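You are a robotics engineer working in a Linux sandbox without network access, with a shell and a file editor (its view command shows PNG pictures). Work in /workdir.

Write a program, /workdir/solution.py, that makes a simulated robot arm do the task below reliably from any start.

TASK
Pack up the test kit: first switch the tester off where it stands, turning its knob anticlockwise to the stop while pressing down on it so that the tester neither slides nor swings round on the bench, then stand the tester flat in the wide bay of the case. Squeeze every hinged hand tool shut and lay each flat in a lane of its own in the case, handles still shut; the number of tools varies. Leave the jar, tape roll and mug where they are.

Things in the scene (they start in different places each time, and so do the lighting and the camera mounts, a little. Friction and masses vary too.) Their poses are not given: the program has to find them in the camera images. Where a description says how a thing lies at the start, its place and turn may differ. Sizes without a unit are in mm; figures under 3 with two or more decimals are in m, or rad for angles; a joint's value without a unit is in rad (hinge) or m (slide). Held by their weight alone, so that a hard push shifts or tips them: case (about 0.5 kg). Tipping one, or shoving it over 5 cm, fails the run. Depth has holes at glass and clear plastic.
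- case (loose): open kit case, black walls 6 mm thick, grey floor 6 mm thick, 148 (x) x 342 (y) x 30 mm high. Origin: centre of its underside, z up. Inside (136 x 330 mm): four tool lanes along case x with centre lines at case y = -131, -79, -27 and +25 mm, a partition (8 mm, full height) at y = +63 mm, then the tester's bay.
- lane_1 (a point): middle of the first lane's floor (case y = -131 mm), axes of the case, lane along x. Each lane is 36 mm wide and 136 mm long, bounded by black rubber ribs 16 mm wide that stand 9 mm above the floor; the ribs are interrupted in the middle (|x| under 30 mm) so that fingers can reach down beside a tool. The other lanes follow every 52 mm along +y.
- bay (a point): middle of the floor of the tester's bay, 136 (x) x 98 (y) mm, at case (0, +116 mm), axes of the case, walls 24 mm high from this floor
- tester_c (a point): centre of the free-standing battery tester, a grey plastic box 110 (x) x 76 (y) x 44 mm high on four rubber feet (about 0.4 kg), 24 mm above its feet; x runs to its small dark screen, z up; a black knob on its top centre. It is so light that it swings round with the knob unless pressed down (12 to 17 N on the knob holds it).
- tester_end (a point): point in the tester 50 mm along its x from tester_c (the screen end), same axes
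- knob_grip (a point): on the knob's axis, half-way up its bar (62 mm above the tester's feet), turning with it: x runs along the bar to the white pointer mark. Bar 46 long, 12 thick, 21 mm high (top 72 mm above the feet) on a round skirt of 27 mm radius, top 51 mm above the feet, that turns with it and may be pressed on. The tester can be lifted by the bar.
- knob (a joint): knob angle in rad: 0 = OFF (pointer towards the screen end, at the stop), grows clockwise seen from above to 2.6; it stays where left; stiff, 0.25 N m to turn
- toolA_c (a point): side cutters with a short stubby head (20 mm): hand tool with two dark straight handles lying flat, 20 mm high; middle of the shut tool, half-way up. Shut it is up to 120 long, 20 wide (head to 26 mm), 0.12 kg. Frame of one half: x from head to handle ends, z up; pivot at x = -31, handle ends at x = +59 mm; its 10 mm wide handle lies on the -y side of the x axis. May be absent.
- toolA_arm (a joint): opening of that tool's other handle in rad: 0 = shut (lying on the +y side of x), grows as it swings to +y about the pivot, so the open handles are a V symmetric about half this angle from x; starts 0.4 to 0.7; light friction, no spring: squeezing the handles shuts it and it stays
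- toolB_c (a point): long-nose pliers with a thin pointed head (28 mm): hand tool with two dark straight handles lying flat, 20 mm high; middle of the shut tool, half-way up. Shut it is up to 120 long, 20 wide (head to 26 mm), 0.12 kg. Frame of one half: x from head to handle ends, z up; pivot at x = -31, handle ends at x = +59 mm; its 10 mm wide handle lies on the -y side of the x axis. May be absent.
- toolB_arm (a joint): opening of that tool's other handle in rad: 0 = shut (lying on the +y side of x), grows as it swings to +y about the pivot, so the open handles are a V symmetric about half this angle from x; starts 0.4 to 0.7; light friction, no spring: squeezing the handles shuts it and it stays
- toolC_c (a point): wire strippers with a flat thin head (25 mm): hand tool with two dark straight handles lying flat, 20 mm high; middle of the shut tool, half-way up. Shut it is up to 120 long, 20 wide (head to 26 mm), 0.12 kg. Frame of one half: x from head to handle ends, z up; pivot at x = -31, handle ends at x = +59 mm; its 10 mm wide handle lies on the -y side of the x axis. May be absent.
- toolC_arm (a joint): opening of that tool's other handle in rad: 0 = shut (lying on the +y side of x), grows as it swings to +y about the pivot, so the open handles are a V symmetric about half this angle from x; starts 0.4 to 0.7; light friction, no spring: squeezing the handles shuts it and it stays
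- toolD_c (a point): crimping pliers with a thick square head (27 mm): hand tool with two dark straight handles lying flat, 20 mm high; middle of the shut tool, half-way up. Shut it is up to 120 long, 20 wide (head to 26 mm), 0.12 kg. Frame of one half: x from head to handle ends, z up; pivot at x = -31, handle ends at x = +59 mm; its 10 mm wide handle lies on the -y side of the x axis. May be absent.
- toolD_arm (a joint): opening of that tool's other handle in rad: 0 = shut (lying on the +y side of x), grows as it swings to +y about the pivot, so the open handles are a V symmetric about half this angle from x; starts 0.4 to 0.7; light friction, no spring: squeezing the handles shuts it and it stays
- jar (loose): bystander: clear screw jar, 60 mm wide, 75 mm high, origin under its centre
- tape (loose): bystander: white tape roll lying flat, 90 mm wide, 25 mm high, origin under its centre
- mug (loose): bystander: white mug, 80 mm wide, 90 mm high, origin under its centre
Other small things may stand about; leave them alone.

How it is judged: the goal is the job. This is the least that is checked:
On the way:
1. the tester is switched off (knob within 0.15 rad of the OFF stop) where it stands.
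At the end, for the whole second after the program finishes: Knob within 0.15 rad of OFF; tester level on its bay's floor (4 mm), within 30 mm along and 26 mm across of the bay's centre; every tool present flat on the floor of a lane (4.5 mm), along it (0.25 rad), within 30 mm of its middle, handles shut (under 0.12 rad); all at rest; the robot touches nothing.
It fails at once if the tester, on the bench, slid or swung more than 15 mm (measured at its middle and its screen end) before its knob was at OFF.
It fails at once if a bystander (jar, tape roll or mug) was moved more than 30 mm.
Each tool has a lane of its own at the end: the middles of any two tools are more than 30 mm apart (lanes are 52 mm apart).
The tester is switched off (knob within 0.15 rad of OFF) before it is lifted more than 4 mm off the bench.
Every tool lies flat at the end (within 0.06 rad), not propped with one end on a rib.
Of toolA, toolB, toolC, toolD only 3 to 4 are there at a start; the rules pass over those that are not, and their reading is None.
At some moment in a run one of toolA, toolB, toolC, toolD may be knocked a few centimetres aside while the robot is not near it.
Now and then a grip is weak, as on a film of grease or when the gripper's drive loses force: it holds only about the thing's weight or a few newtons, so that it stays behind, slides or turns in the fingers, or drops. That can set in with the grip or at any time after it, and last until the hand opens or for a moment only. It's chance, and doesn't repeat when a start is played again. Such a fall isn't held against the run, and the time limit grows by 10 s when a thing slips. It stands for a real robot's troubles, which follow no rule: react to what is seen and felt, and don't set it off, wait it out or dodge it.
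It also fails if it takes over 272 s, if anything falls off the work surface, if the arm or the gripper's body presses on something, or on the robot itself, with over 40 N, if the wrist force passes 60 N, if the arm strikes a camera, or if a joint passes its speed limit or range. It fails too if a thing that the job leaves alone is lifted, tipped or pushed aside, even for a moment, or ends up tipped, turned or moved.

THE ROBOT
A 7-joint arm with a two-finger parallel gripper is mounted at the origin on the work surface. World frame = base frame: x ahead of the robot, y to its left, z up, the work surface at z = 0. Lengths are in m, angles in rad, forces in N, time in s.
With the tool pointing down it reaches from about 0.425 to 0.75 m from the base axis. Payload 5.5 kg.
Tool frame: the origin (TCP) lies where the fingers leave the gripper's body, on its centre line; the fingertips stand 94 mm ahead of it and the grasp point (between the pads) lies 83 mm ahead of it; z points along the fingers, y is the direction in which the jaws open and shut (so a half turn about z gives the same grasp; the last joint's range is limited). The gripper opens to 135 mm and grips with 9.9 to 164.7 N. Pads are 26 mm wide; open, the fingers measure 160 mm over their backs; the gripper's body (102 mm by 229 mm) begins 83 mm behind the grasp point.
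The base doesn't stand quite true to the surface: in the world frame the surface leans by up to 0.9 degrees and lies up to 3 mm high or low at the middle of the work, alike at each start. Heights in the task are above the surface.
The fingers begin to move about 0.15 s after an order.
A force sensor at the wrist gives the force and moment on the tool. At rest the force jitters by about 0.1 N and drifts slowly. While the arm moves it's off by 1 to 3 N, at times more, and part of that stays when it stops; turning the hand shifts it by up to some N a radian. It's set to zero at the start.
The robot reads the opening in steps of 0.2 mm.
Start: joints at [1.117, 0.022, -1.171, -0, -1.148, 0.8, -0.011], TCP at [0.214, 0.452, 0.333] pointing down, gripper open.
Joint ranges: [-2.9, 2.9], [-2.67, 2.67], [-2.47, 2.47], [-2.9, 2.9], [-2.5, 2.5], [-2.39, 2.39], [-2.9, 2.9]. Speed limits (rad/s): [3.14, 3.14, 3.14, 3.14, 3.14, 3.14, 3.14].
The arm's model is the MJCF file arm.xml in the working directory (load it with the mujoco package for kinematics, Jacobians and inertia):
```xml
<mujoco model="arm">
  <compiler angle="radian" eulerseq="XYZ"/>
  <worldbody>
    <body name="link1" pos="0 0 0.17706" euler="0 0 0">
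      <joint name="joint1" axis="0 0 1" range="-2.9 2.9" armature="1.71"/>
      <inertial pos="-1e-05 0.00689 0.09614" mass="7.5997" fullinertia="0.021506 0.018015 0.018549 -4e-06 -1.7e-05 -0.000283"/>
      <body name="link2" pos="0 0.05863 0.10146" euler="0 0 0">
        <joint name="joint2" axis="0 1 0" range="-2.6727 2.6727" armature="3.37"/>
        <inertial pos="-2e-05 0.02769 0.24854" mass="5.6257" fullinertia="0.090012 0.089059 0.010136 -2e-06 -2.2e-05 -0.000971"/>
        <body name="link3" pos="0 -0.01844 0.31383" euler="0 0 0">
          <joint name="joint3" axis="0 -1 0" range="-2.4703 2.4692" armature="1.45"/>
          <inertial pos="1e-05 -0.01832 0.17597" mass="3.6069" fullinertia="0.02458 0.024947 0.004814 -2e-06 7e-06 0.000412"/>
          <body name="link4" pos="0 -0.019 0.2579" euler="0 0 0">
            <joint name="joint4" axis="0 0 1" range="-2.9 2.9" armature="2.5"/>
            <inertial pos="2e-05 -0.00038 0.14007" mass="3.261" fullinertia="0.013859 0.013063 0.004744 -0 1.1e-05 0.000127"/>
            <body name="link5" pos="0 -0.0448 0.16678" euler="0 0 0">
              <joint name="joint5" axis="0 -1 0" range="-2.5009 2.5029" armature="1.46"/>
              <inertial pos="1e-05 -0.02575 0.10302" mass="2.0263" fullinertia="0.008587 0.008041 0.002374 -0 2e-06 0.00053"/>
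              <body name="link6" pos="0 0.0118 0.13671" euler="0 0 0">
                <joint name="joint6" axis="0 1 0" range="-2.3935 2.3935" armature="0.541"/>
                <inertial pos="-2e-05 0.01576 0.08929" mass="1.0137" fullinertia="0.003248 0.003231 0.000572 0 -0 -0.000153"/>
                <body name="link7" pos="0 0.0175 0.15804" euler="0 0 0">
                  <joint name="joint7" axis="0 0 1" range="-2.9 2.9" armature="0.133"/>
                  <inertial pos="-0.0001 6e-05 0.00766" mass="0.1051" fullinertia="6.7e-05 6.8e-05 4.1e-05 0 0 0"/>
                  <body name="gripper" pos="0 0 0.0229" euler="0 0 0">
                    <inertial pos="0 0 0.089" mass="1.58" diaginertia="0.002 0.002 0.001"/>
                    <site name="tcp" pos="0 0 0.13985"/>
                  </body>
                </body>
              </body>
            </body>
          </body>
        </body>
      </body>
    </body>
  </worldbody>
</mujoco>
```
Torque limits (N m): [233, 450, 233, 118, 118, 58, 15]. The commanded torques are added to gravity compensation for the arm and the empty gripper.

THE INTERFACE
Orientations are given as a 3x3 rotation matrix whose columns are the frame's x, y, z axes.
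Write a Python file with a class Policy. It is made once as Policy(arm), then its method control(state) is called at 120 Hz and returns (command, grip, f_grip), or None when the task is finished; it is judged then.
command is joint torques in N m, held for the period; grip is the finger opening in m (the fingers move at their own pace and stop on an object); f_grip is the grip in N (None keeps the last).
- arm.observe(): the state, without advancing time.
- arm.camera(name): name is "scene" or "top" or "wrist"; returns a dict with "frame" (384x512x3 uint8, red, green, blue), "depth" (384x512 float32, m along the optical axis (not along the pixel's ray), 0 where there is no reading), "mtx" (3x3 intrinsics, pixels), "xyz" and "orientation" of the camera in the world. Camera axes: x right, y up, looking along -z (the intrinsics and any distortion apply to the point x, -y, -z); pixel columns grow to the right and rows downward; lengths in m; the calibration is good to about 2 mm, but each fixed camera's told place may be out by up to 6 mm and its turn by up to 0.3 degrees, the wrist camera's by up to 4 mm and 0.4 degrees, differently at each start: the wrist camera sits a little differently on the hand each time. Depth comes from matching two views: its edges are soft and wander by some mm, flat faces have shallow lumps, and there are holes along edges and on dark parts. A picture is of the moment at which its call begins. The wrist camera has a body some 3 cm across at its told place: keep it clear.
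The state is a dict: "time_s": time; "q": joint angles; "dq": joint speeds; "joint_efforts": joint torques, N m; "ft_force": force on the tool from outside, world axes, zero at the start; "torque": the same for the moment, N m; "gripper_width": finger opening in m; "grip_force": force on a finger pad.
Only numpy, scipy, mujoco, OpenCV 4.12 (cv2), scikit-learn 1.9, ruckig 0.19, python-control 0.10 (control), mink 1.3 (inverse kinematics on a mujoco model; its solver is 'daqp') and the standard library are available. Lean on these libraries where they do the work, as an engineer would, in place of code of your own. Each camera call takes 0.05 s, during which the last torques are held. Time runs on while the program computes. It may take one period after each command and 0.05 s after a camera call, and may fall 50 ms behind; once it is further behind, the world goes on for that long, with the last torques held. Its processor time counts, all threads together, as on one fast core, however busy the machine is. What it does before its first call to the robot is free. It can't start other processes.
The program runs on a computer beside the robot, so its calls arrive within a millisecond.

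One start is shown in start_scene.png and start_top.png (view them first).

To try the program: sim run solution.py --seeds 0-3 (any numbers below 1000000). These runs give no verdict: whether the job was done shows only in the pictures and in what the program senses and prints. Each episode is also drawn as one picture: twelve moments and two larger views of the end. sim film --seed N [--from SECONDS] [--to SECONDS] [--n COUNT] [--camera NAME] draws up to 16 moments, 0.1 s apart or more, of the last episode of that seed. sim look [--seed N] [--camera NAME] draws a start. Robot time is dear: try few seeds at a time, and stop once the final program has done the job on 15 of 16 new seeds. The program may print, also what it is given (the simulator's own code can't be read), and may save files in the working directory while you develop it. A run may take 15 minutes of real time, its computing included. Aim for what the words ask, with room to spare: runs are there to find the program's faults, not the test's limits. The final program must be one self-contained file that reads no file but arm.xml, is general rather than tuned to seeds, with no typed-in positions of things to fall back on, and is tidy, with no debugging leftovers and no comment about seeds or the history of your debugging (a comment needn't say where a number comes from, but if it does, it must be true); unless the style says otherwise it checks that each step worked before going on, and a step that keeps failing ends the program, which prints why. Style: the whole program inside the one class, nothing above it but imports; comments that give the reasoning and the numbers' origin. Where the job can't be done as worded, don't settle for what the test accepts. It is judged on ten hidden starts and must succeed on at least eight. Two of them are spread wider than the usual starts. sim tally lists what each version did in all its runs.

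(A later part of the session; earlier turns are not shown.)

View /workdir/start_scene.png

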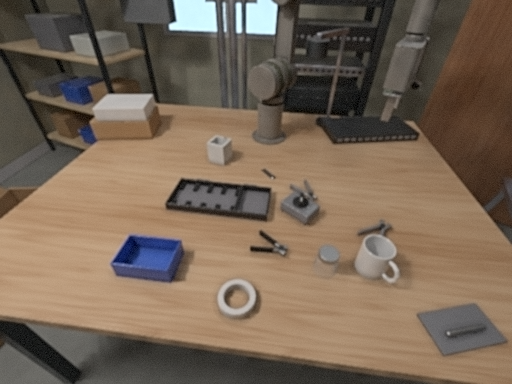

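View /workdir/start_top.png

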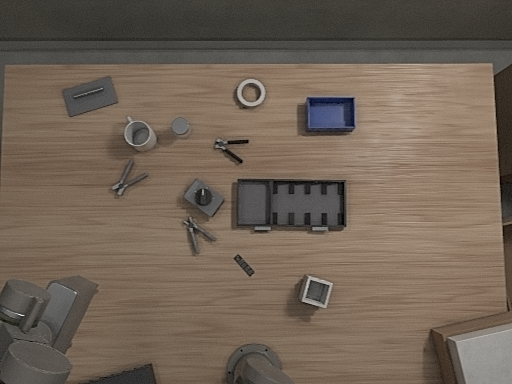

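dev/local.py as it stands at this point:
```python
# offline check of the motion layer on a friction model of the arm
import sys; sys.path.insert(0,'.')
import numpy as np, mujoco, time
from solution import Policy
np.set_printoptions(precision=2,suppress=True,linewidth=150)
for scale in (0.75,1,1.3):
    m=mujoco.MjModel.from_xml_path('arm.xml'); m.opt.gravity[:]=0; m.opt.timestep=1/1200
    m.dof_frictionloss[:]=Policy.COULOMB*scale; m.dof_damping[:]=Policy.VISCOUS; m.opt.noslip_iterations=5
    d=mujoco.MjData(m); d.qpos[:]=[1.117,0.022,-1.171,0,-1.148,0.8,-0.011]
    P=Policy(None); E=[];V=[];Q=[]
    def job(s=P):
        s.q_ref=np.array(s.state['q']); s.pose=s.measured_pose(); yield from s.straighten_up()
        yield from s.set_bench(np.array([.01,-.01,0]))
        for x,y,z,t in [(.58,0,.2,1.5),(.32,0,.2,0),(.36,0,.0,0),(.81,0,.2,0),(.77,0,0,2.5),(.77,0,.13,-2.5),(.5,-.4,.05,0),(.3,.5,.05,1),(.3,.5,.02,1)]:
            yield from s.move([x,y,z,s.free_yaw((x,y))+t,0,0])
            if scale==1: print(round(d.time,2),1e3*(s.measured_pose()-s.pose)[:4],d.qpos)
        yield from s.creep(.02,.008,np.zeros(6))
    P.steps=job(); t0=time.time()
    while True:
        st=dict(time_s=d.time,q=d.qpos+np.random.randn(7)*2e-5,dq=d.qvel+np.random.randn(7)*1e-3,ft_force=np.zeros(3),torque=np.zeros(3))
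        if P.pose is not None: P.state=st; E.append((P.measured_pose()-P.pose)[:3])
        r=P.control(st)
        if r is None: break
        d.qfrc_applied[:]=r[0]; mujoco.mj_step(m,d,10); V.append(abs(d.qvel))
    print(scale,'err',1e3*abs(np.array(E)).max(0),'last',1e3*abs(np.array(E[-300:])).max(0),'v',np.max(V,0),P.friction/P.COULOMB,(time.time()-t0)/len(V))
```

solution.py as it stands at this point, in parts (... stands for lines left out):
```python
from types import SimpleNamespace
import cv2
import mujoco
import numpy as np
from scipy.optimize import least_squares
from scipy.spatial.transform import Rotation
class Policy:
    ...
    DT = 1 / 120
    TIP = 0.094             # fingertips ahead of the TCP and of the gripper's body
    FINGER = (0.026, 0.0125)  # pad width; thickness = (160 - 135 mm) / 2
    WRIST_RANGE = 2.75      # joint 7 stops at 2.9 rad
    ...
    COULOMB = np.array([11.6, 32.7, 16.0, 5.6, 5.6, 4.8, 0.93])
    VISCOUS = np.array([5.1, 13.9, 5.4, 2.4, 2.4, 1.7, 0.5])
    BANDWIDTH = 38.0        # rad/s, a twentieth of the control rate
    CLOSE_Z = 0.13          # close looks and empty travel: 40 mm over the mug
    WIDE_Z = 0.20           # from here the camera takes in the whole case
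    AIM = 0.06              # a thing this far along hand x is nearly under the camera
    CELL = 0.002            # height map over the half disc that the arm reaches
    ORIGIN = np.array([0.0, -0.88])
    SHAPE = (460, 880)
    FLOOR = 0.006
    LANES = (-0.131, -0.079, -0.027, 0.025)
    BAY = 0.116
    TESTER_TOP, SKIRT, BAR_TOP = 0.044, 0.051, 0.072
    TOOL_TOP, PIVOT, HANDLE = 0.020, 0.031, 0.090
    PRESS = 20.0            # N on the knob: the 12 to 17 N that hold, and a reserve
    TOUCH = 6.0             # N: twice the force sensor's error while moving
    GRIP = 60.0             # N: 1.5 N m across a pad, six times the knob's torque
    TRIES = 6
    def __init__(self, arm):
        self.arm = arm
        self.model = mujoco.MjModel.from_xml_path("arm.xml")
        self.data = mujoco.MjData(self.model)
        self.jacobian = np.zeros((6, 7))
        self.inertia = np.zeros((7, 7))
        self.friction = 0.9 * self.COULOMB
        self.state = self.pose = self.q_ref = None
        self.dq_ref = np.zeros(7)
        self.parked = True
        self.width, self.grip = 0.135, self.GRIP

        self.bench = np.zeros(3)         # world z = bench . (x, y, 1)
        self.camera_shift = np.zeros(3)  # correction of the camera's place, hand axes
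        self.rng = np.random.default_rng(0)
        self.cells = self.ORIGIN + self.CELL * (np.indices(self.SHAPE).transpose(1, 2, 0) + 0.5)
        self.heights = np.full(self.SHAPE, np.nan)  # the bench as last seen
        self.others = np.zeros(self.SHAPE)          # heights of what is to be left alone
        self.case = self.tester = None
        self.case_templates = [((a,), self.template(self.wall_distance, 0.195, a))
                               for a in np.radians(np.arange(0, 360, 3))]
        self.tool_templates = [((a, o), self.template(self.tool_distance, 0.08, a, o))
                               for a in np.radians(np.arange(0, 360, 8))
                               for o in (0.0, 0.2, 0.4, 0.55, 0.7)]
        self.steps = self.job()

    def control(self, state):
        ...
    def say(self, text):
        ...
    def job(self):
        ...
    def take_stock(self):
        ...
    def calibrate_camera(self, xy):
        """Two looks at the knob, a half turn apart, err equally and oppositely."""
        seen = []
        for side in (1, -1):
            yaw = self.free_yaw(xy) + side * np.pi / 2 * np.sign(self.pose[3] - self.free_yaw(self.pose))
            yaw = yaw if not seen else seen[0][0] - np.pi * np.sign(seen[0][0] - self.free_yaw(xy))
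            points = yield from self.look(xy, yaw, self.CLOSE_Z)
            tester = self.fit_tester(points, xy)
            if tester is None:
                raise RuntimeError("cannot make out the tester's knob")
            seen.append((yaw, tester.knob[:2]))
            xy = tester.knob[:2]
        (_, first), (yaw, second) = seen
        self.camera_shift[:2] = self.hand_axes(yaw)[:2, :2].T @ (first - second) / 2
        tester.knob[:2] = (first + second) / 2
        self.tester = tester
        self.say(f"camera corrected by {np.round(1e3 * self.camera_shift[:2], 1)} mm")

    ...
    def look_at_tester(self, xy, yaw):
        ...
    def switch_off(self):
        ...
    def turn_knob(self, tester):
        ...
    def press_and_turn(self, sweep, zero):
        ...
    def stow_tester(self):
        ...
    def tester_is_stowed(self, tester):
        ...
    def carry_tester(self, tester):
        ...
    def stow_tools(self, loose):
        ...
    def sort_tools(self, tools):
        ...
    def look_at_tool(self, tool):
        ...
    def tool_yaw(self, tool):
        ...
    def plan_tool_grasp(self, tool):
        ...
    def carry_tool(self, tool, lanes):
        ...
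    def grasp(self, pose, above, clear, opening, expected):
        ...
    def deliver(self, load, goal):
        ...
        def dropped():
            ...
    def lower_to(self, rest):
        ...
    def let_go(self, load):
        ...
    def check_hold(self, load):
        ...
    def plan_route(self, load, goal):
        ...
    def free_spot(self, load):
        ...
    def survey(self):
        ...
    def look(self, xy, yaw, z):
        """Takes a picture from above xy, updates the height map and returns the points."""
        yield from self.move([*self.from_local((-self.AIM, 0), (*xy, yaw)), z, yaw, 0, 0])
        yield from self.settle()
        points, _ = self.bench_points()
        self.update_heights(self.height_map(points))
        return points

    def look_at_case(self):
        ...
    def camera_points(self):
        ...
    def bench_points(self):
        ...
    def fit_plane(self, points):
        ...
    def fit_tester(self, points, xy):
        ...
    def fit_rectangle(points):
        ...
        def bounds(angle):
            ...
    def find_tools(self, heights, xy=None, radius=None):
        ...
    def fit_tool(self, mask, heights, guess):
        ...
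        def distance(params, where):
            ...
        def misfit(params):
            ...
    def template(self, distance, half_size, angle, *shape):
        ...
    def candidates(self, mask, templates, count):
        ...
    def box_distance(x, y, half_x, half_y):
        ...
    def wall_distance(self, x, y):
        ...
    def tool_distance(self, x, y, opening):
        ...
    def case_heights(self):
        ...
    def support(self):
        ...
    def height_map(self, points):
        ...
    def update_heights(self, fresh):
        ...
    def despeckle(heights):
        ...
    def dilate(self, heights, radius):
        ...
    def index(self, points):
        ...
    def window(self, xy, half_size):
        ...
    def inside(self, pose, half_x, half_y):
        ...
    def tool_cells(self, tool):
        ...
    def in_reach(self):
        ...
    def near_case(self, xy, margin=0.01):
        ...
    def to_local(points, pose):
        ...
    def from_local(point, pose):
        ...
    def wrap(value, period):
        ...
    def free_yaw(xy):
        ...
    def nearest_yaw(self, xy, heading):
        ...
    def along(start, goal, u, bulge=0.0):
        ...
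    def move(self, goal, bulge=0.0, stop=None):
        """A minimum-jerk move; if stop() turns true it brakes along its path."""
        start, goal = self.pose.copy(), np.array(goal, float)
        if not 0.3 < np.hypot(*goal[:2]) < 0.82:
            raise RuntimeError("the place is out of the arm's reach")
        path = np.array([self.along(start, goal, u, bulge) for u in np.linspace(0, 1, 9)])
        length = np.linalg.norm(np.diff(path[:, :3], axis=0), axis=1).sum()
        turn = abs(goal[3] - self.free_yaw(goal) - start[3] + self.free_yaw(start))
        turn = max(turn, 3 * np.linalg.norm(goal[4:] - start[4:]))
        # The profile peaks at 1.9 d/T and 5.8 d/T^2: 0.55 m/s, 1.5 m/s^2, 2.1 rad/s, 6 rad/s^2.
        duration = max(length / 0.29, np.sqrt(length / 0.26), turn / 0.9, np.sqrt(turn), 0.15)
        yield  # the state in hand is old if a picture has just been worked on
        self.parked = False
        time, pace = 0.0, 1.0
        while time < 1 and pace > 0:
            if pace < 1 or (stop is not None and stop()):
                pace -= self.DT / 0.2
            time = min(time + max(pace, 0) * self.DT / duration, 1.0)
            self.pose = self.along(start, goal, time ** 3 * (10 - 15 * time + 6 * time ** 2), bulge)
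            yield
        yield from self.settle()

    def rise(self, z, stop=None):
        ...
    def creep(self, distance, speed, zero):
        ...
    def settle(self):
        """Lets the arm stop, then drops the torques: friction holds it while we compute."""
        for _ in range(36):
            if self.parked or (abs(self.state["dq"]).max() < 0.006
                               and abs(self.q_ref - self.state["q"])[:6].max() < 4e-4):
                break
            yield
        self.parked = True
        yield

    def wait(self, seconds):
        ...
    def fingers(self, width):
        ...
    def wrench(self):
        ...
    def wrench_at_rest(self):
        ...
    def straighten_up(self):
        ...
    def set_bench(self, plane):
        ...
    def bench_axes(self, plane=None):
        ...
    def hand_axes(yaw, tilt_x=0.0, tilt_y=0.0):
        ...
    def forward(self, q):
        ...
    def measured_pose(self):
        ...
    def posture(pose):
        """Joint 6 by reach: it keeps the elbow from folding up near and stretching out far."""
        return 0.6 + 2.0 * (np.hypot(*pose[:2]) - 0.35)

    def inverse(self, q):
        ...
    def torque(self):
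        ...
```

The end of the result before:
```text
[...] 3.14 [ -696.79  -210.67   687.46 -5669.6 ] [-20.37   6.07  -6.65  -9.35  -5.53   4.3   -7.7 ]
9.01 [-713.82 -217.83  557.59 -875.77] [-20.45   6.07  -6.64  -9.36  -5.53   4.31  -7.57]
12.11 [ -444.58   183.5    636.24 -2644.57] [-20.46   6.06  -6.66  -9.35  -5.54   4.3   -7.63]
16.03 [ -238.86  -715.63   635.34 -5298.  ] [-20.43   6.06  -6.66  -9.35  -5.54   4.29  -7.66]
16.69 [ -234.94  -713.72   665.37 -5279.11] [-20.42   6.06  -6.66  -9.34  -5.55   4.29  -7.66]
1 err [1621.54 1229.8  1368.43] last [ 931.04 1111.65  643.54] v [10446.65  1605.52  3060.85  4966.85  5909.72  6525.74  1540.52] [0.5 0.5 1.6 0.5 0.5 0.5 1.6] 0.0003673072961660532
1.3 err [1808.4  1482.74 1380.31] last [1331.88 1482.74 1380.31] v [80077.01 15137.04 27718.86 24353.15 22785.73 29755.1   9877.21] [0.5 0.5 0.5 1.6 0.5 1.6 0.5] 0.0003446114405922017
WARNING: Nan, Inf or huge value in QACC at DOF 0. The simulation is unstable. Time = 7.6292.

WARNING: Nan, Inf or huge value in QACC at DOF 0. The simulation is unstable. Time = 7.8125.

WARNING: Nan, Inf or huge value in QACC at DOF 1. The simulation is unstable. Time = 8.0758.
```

```bash
cd /workdir; python - <<'EOF'
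s=open('solution.py').read()
s=s.replace("return 0.6 + 2.0 * (np.hypot","return 0.6 + 2.4 * (np.hypot")
s=s.replace("""        if not 0.3 < np.hypot(*goal[:2]) < 0.82:
""","""        # Joint 6 stands 0.136 m higher over the shoulder than the tips do over the bench,
        # and the links between the two add up to 0.875 m.
        if np.hypot(*goal[:2]) < 0.32 or np.linalg.norm(goal[:3] + [0, 0, 0.136]) > 0.845:
""")
s=s.replace("""        yield from self.move([*self.from_local((-self.AIM, 0), (*xy, yaw)), z, yaw, 0, 0])
""","""        stand = self.from_local((-self.AIM, 0), (*xy, yaw))
        stand *= np.clip(np.linalg.norm(stand), 0.34, 0.76) / np.linalg.norm(stand)  # within reach
        yield from self.move([*stand, z, yaw, 0, 0])
""")
s=s.replace("        self.parked = True\n        self.width","        self.elbow_offset = 0.0\n        self.parked = True\n        self.width")
s=s.replace("""        seen = []
        for side in (1, -1):
            yaw = self.free_yaw(xy) + side * np.pi / 2 * np.sign(self.pose[3] - self.free_yaw(self.pose))
            yaw = yaw if not seen else seen[0][0] - np.pi * np.sign(seen[0][0] - self.free_yaw(xy))
""","""        seen = []
        first_yaw = self.nearest_yaw(xy, self.free_yaw(xy) + np.pi / 2)
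        for yaw in (first_yaw, 2 * self.free_yaw(xy) - first_yaw):
""")
s=s.replace("""            seen.append((yaw, tester.knob[:2]))
            xy = tester.knob[:2]
        (_, first), (yaw, second) = seen
""","""            seen.append(tester.knob[:2].copy())
        first, second = seen
""")
open('solution.py','w').write(s)
EOF
sed -i 's/(.81,0,.2,0),(.77,0,0,2.5),(.77,0,.13,-2.5)/(.76,0,.2,0),(.79,0,0,2.5),(.79,0,.13,-2.5)/; s/(.32,0,.2,0),(.36,0,.0,0)/(.33,0,.2,0),(.33,0,.0,0)/' dev/local.py; python dev/local.py; rm -f MUJOCO_LOG.TXT
```

```text
0.75 err [0.3  0.29 0.29] last [0.3  0.07 0.11] v [1.   1.35 1.75 0.07 1.05 1.18 1.69] [0.81 0.82 0.82 0.87 0.83 0.78 0.82] 0.00033613660978892493
3.29 [-0.14 -0.11 -0.11 -0.14] [ 0.    0.1  -1.27 -0.01 -0.61  1.15 -1.5 ]
4.98 [ 0.08  0.07  0.02 -0.  ] [ 0.01 -0.45 -1.6  -0.01 -1.43  0.55  0.  ]
5.88 [-0.05 -0.05  0.07 -0.01] [-0.   -0.58 -2.17 -0.01 -0.99  0.55 -0.  ]
7.53 [ 0.   -0.16 -0.15 -0.53] [ 0.    0.71 -0.61 -0.01 -0.22  1.58 -0.  ]
10.33 [0.21 0.13 0.28 0.2 ] [-0.    0.83 -0.92 -0.01  0.28  1.66 -2.5 ]
16.21 [ 0.12 -0.29  0.02 -0.02] [-0.    0.8  -0.67 -0.01 -0.01  1.66  2.5 ]
19.01 [ 0.03 -0.04 -0.    0.17] [-0.68  0.27 -1.47 -0.   -0.09  1.3  -0.01]
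22.89 [ 0.16 -0.05  0.03 -0.42] [ 1.03  0.13 -1.61 -0.01 -0.24  1.16 -1.  ]
23.27 [-0.2  -0.04  0.01  0.02] [ 1.03  0.15 -1.66 -0.01 -0.17  1.16 -1.  ]
1 err [0.33 0.34 0.33] last [0.33 0.07 0.1 ] v [1.   1.35 1.75 0.07 1.05 1.18 1.69] [1.08 1.09 1.1  0.96 1.1  1.06 1.09] 0.0003088116838396655
1.3 err [0.44 0.78 0.4 ] last [0.4  0.11 0.12] v [1.   1.35 1.74 0.07 1.05 1.18 1.69] [1.41 1.42 1.42 1.08 1.43 1.38 1.41] 0.00031771704415294613
```

```bash
cd /workdir; cat > dev/tail.py <<'EOF'

import pickle, time as _t, zlib
_Base = Policy
class _Arm:
    def __init__(s, arm): s.arm = arm; s.shots = []; s.p = None
    def camera(s, n):
        c = s.arm.camera(n); p = s.p
        s.shots.append(dict(c, t=p.state['time_s'], q=np.array(p.state['q']), bench=p.bench.copy(), shift=p.camera_shift.copy(), pose=p.pose.copy(),
                            case=None if p.case is None else p.case.copy(), tester=pickle.loads(pickle.dumps(p.tester))))
        return c
class Policy(_Base):
    def __init__(s, arm):
        a = _Arm(arm); a.p = s; s.log = []
        super().__init__(a)
    def control(s, st):
        try:
            r = super().control(st)
        except Exception:
            import traceback; traceback.print_exc(); r = None
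        if r is None:
            name = f"dev/data/run_{_t.time():.1f}.pkl"
            pickle.dump(dict(shots=s.arm.shots, log=np.array(s.log), others=s.others, heights=s.heights, case=s.case), open(name, 'wb'))
            print(name, 'friction', np.round(s.friction / s.COULOMB, 2), 'bench', s.bench)
        else:
            r = s.inject(r, st)
            s.log.append(np.r_[st['time_s'], s.pose, s.measured_pose()[:4], s.wrench(), st['gripper_width'], st['grip_force'], s.parked, st['dq']])
        return r
    def inject(s, r, st): return r
EOF
cat > dev/go.sh <<'EOF'
cd /workdir; cat solution.py dev/tail.py $2 > dev/rec.py; sim run dev/rec.py --seeds $1
EOF
bash dev/go.sh 1
```

```text
seed 1: ran (66.78 s, 3.02 s of it while the program computed)
  peaks (forces smoothed over 0.04 s; joint_speed as a share of its limit): {'wrist_N': 44.73, 'joint_speed': 0.54}
  printed:
    Traceback (most recent call last):
      File "/workdir/dev/rec.py", line 1049, in control
        r = super().control(st)
      File "/workdir/dev/rec.py", line 82, in control
        next(self.steps)
        ~~~~^^^^^^^^^^^^
      File "/workdir/dev/rec.py", line 103, in job
        yield from self.stow_tools(tools)
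      File "/workdir/dev/rec.py", line 299, in stow_tools
        loose.sort(key=lambda t: (self.plan_tool_grasp(t).cost > 1, t not in stray))
        ~~~~~~~~~~^^^^^^^^^^^^^^^^^^^^^^^^^^^^^^^^^^^^^^^^^^^^^^^^^^^^^^^^^^^^^^^^^^
      File "/workdir/dev/rec.py", line 299, in <lambda>
        loose.sort(key=lambda t: (self.plan_tool_grasp(t).cost > 1, t not in stray))
                                                                    ^^^^^^^^^^^^^^
    ValueError: The truth value of an array with more than one element is ambiguous. Use a.any() or a.all()
      11.8 s  found the case, the tester and 4 tools
      18.6 s  camera corrected by [2.2 2.1] mm
      22.9 s  bench height corrected by 0.1 mm
      28.5 s  knob from 1.67 to -0.02 rad; tester slid 0.4 mm and swung 0.009 rad
      36.5 s  hold 2.1 0.4
      38.4 s  hold 2.0 0.4
      44.4 s  the tester stands in its bay
      49.2 s  the fingers met something on the way down
      57.6 s  hold -2.4 2.7
      60.1 s  hold -2.3 2.6
      65.1 s  a tool lies badly at case (-0.082, 0.100): open 0.00 rad, 25 mm high
    dev/data/run_1799218670.7.pkl friction [1.08 1.03 0.95 1.06 1.27 1.1  1.07] bench [-0.00748738 -0.00280136  0.00346781]
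seed 1 drawn, picture: /workdir/pics/film_3_1.png
1 run
```

View /workdir/pics/film_3_1.png

```bash
cd /workdir; wc -l solution.py; cat > dev/plot.py <<'EOF'
import pickle,glob,sys,numpy as np
import matplotlib; matplotlib.use('Agg'); import matplotlib.pyplot as plt
f=sorted(glob.glob(f'dev/data/run_*{sys.argv[1]}*'))[-1]; L=pickle.load(open(f,'rb'))['log']
W=[tuple(map(float,a.split(':'))) for a in sys.argv[2:]]
fig,A=plt.subplots(6,len(W),figsize=(20,14),squeeze=False)
for a,(t0,t1) in zip(A.T,W):
    l=L[(L[:,0]>t0)&(L[:,0]<t1)];t=l[:,0]
    a[0].plot(t,l[:,3]*1e3,t,l[:,9]*1e3);a[0].set_title('z');a[1].plot(t,1e3*(l[:,7:10]-l[:,1:4]));a[1].set_title('err')
    a[2].plot(t,l[:,11:14]);a[2].set_title('F');a[3].plot(t,l[:,14:17]);a[3].set_title('M');a[4].plot(t,l[:,17]*1e3,t,l[:,18]);a[4].set_title('w,grip');a[5].plot(t,l[:,4],t,l[:,10],t,l[:,19]);a[5].set_title('yaw')
    for x in a:x.grid()
plt.tight_layout();plt.savefig('m.png',dpi=90)
EOF
python dev/plot.py run 2>/dev/null || python dev/plot.py . 20:28 33:43 47:57 59:64
```

View /workdir/m.png

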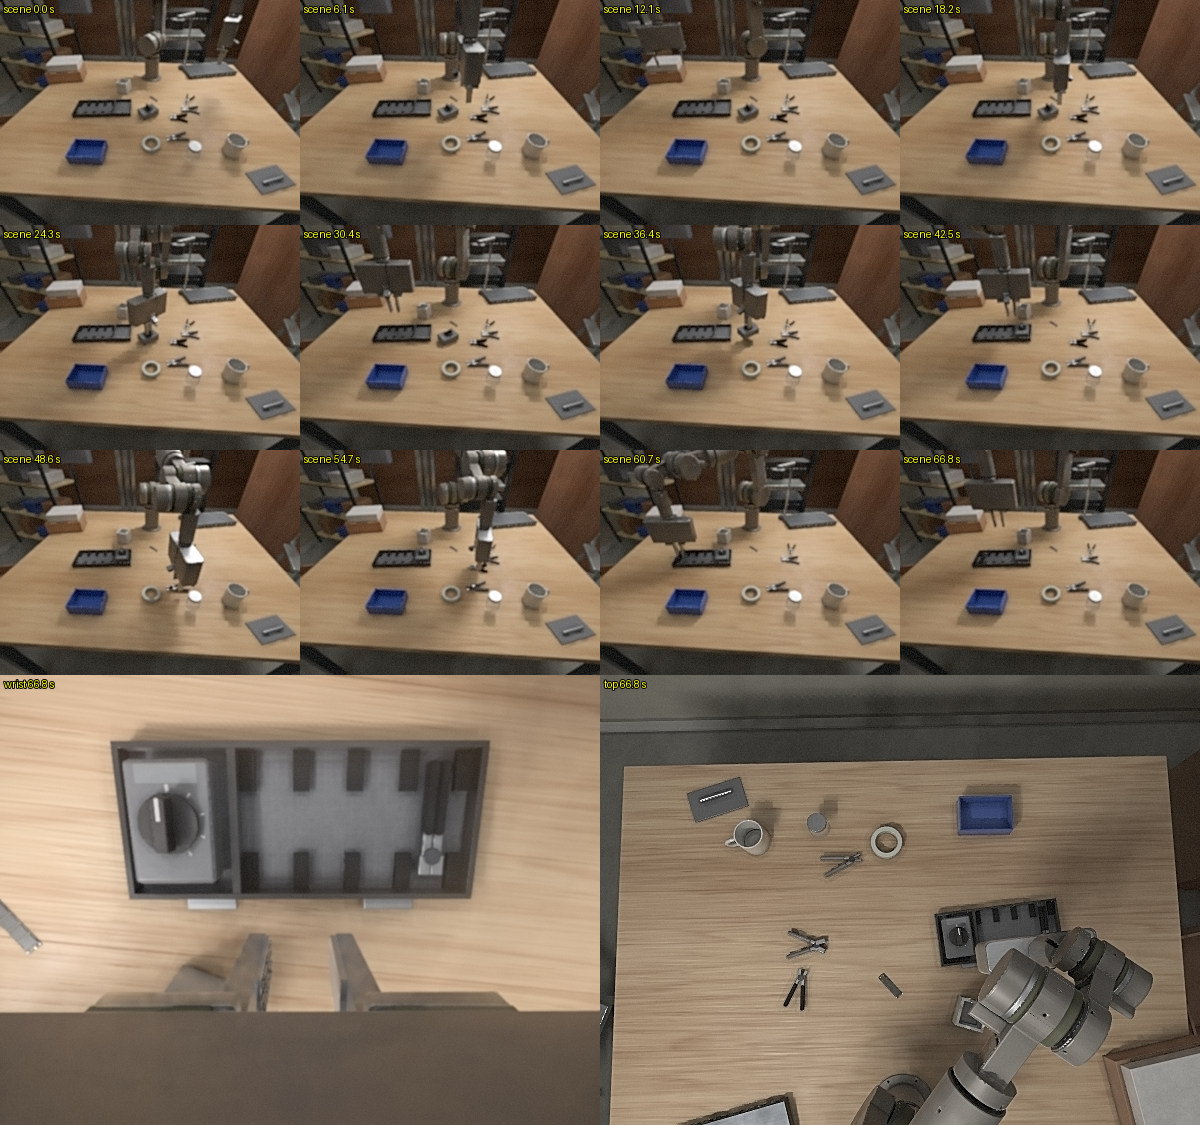

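```text
1032 solution.py
```

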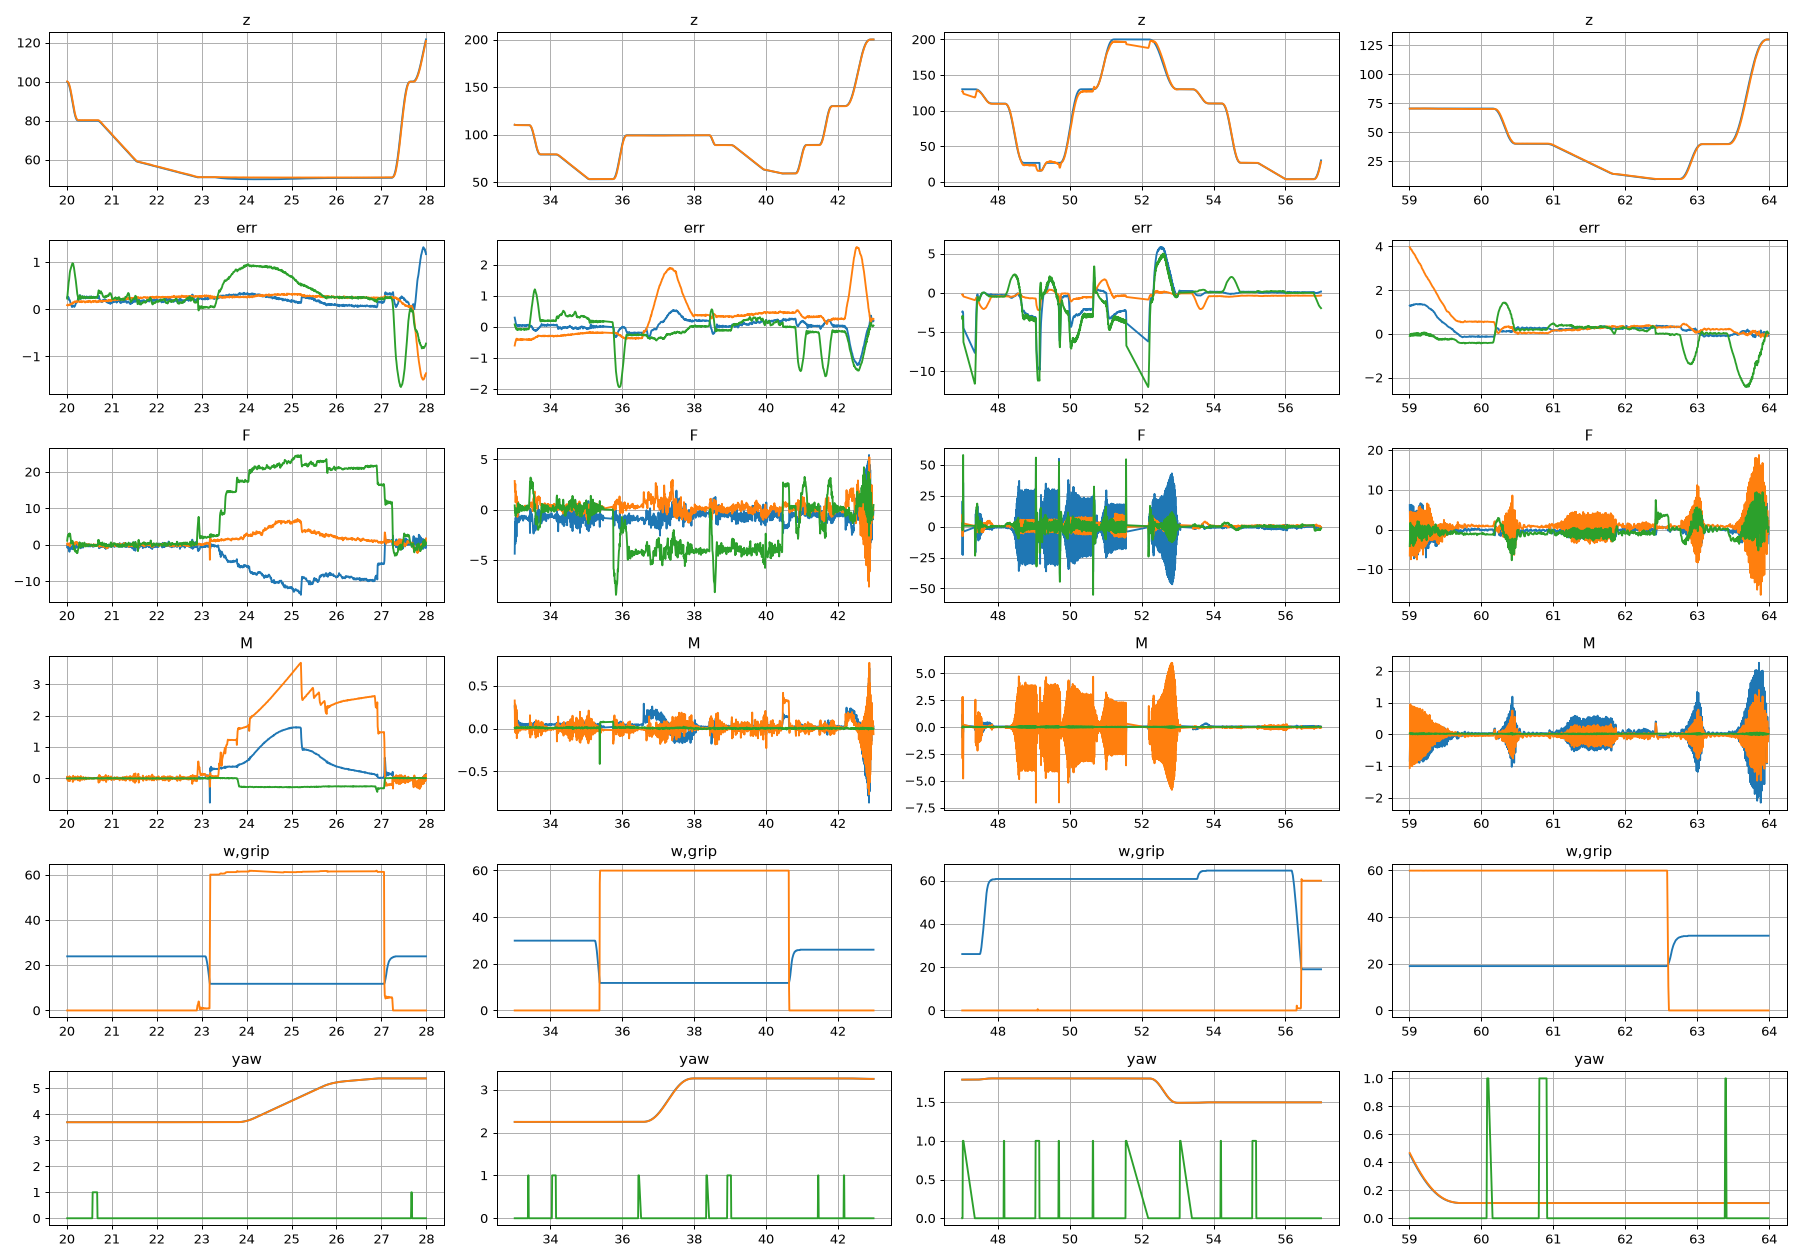

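```bash
cd /workdir; cat > dev/v3.py <<'EOF'
import pickle,glob,sys,numpy as np
import matplotlib; matplotlib.use('Agg'); import matplotlib.pyplot as plt
L=pickle.load(open(sorted(glob.glob('dev/data/run_*'))[-1],'rb'))['log']
fig,A=plt.subplots(3,3,figsize=(20,12))
for a,(t0,t1) in zip(A.T,[(48.3,48.8),(48.9,49.4),(63.6,64.1)]):
    l=L[(L[:,0]>t0)&(L[:,0]<t1)];t=l[:,0]
    a[0].plot(t,l[:,20:27],'.-');a[0].legend(range(1,8));a[1].plot(t,l[:,11:14],'.-');a[2].plot(t,1e3*(l[:,7:10]-l[:,1:4]),'.-')
plt.tight_layout();plt.savefig('m.png',dpi=80)
import mujoco
m=mujoco.MjModel.from_xml_path('arm.xml');d=mujoco.MjData(m);d.qpos[:]=[0,.6,-.9,0,-.1,1.5,0];mujoco.mj_forward(m,d);M=np.zeros((7,7));mujoco.mj_fullM(m,d,M);print(M.round(2))
EOF
python dev/v3.py
```

View /workdir/m.png

```text
[[ 6.   -0.11 -0.    0.44 -0.    0.   -0.  ]
 [-0.11  8.63 -2.95  0.14 -0.42 -0.    0.  ]
 [-0.   -2.95  3.67 -0.1   0.46 -0.13  0.  ]
 [ 0.44  0.14 -0.1   2.66 -0.02 -0.   -0.  ]
 [-0.   -0.42  0.46 -0.02  1.68 -0.14  0.  ]
 [ 0.   -0.   -0.13 -0.   -0.14  0.67 -0.  ]
 [-0.    0.    0.   -0.    0.   -0.    0.13]]
```

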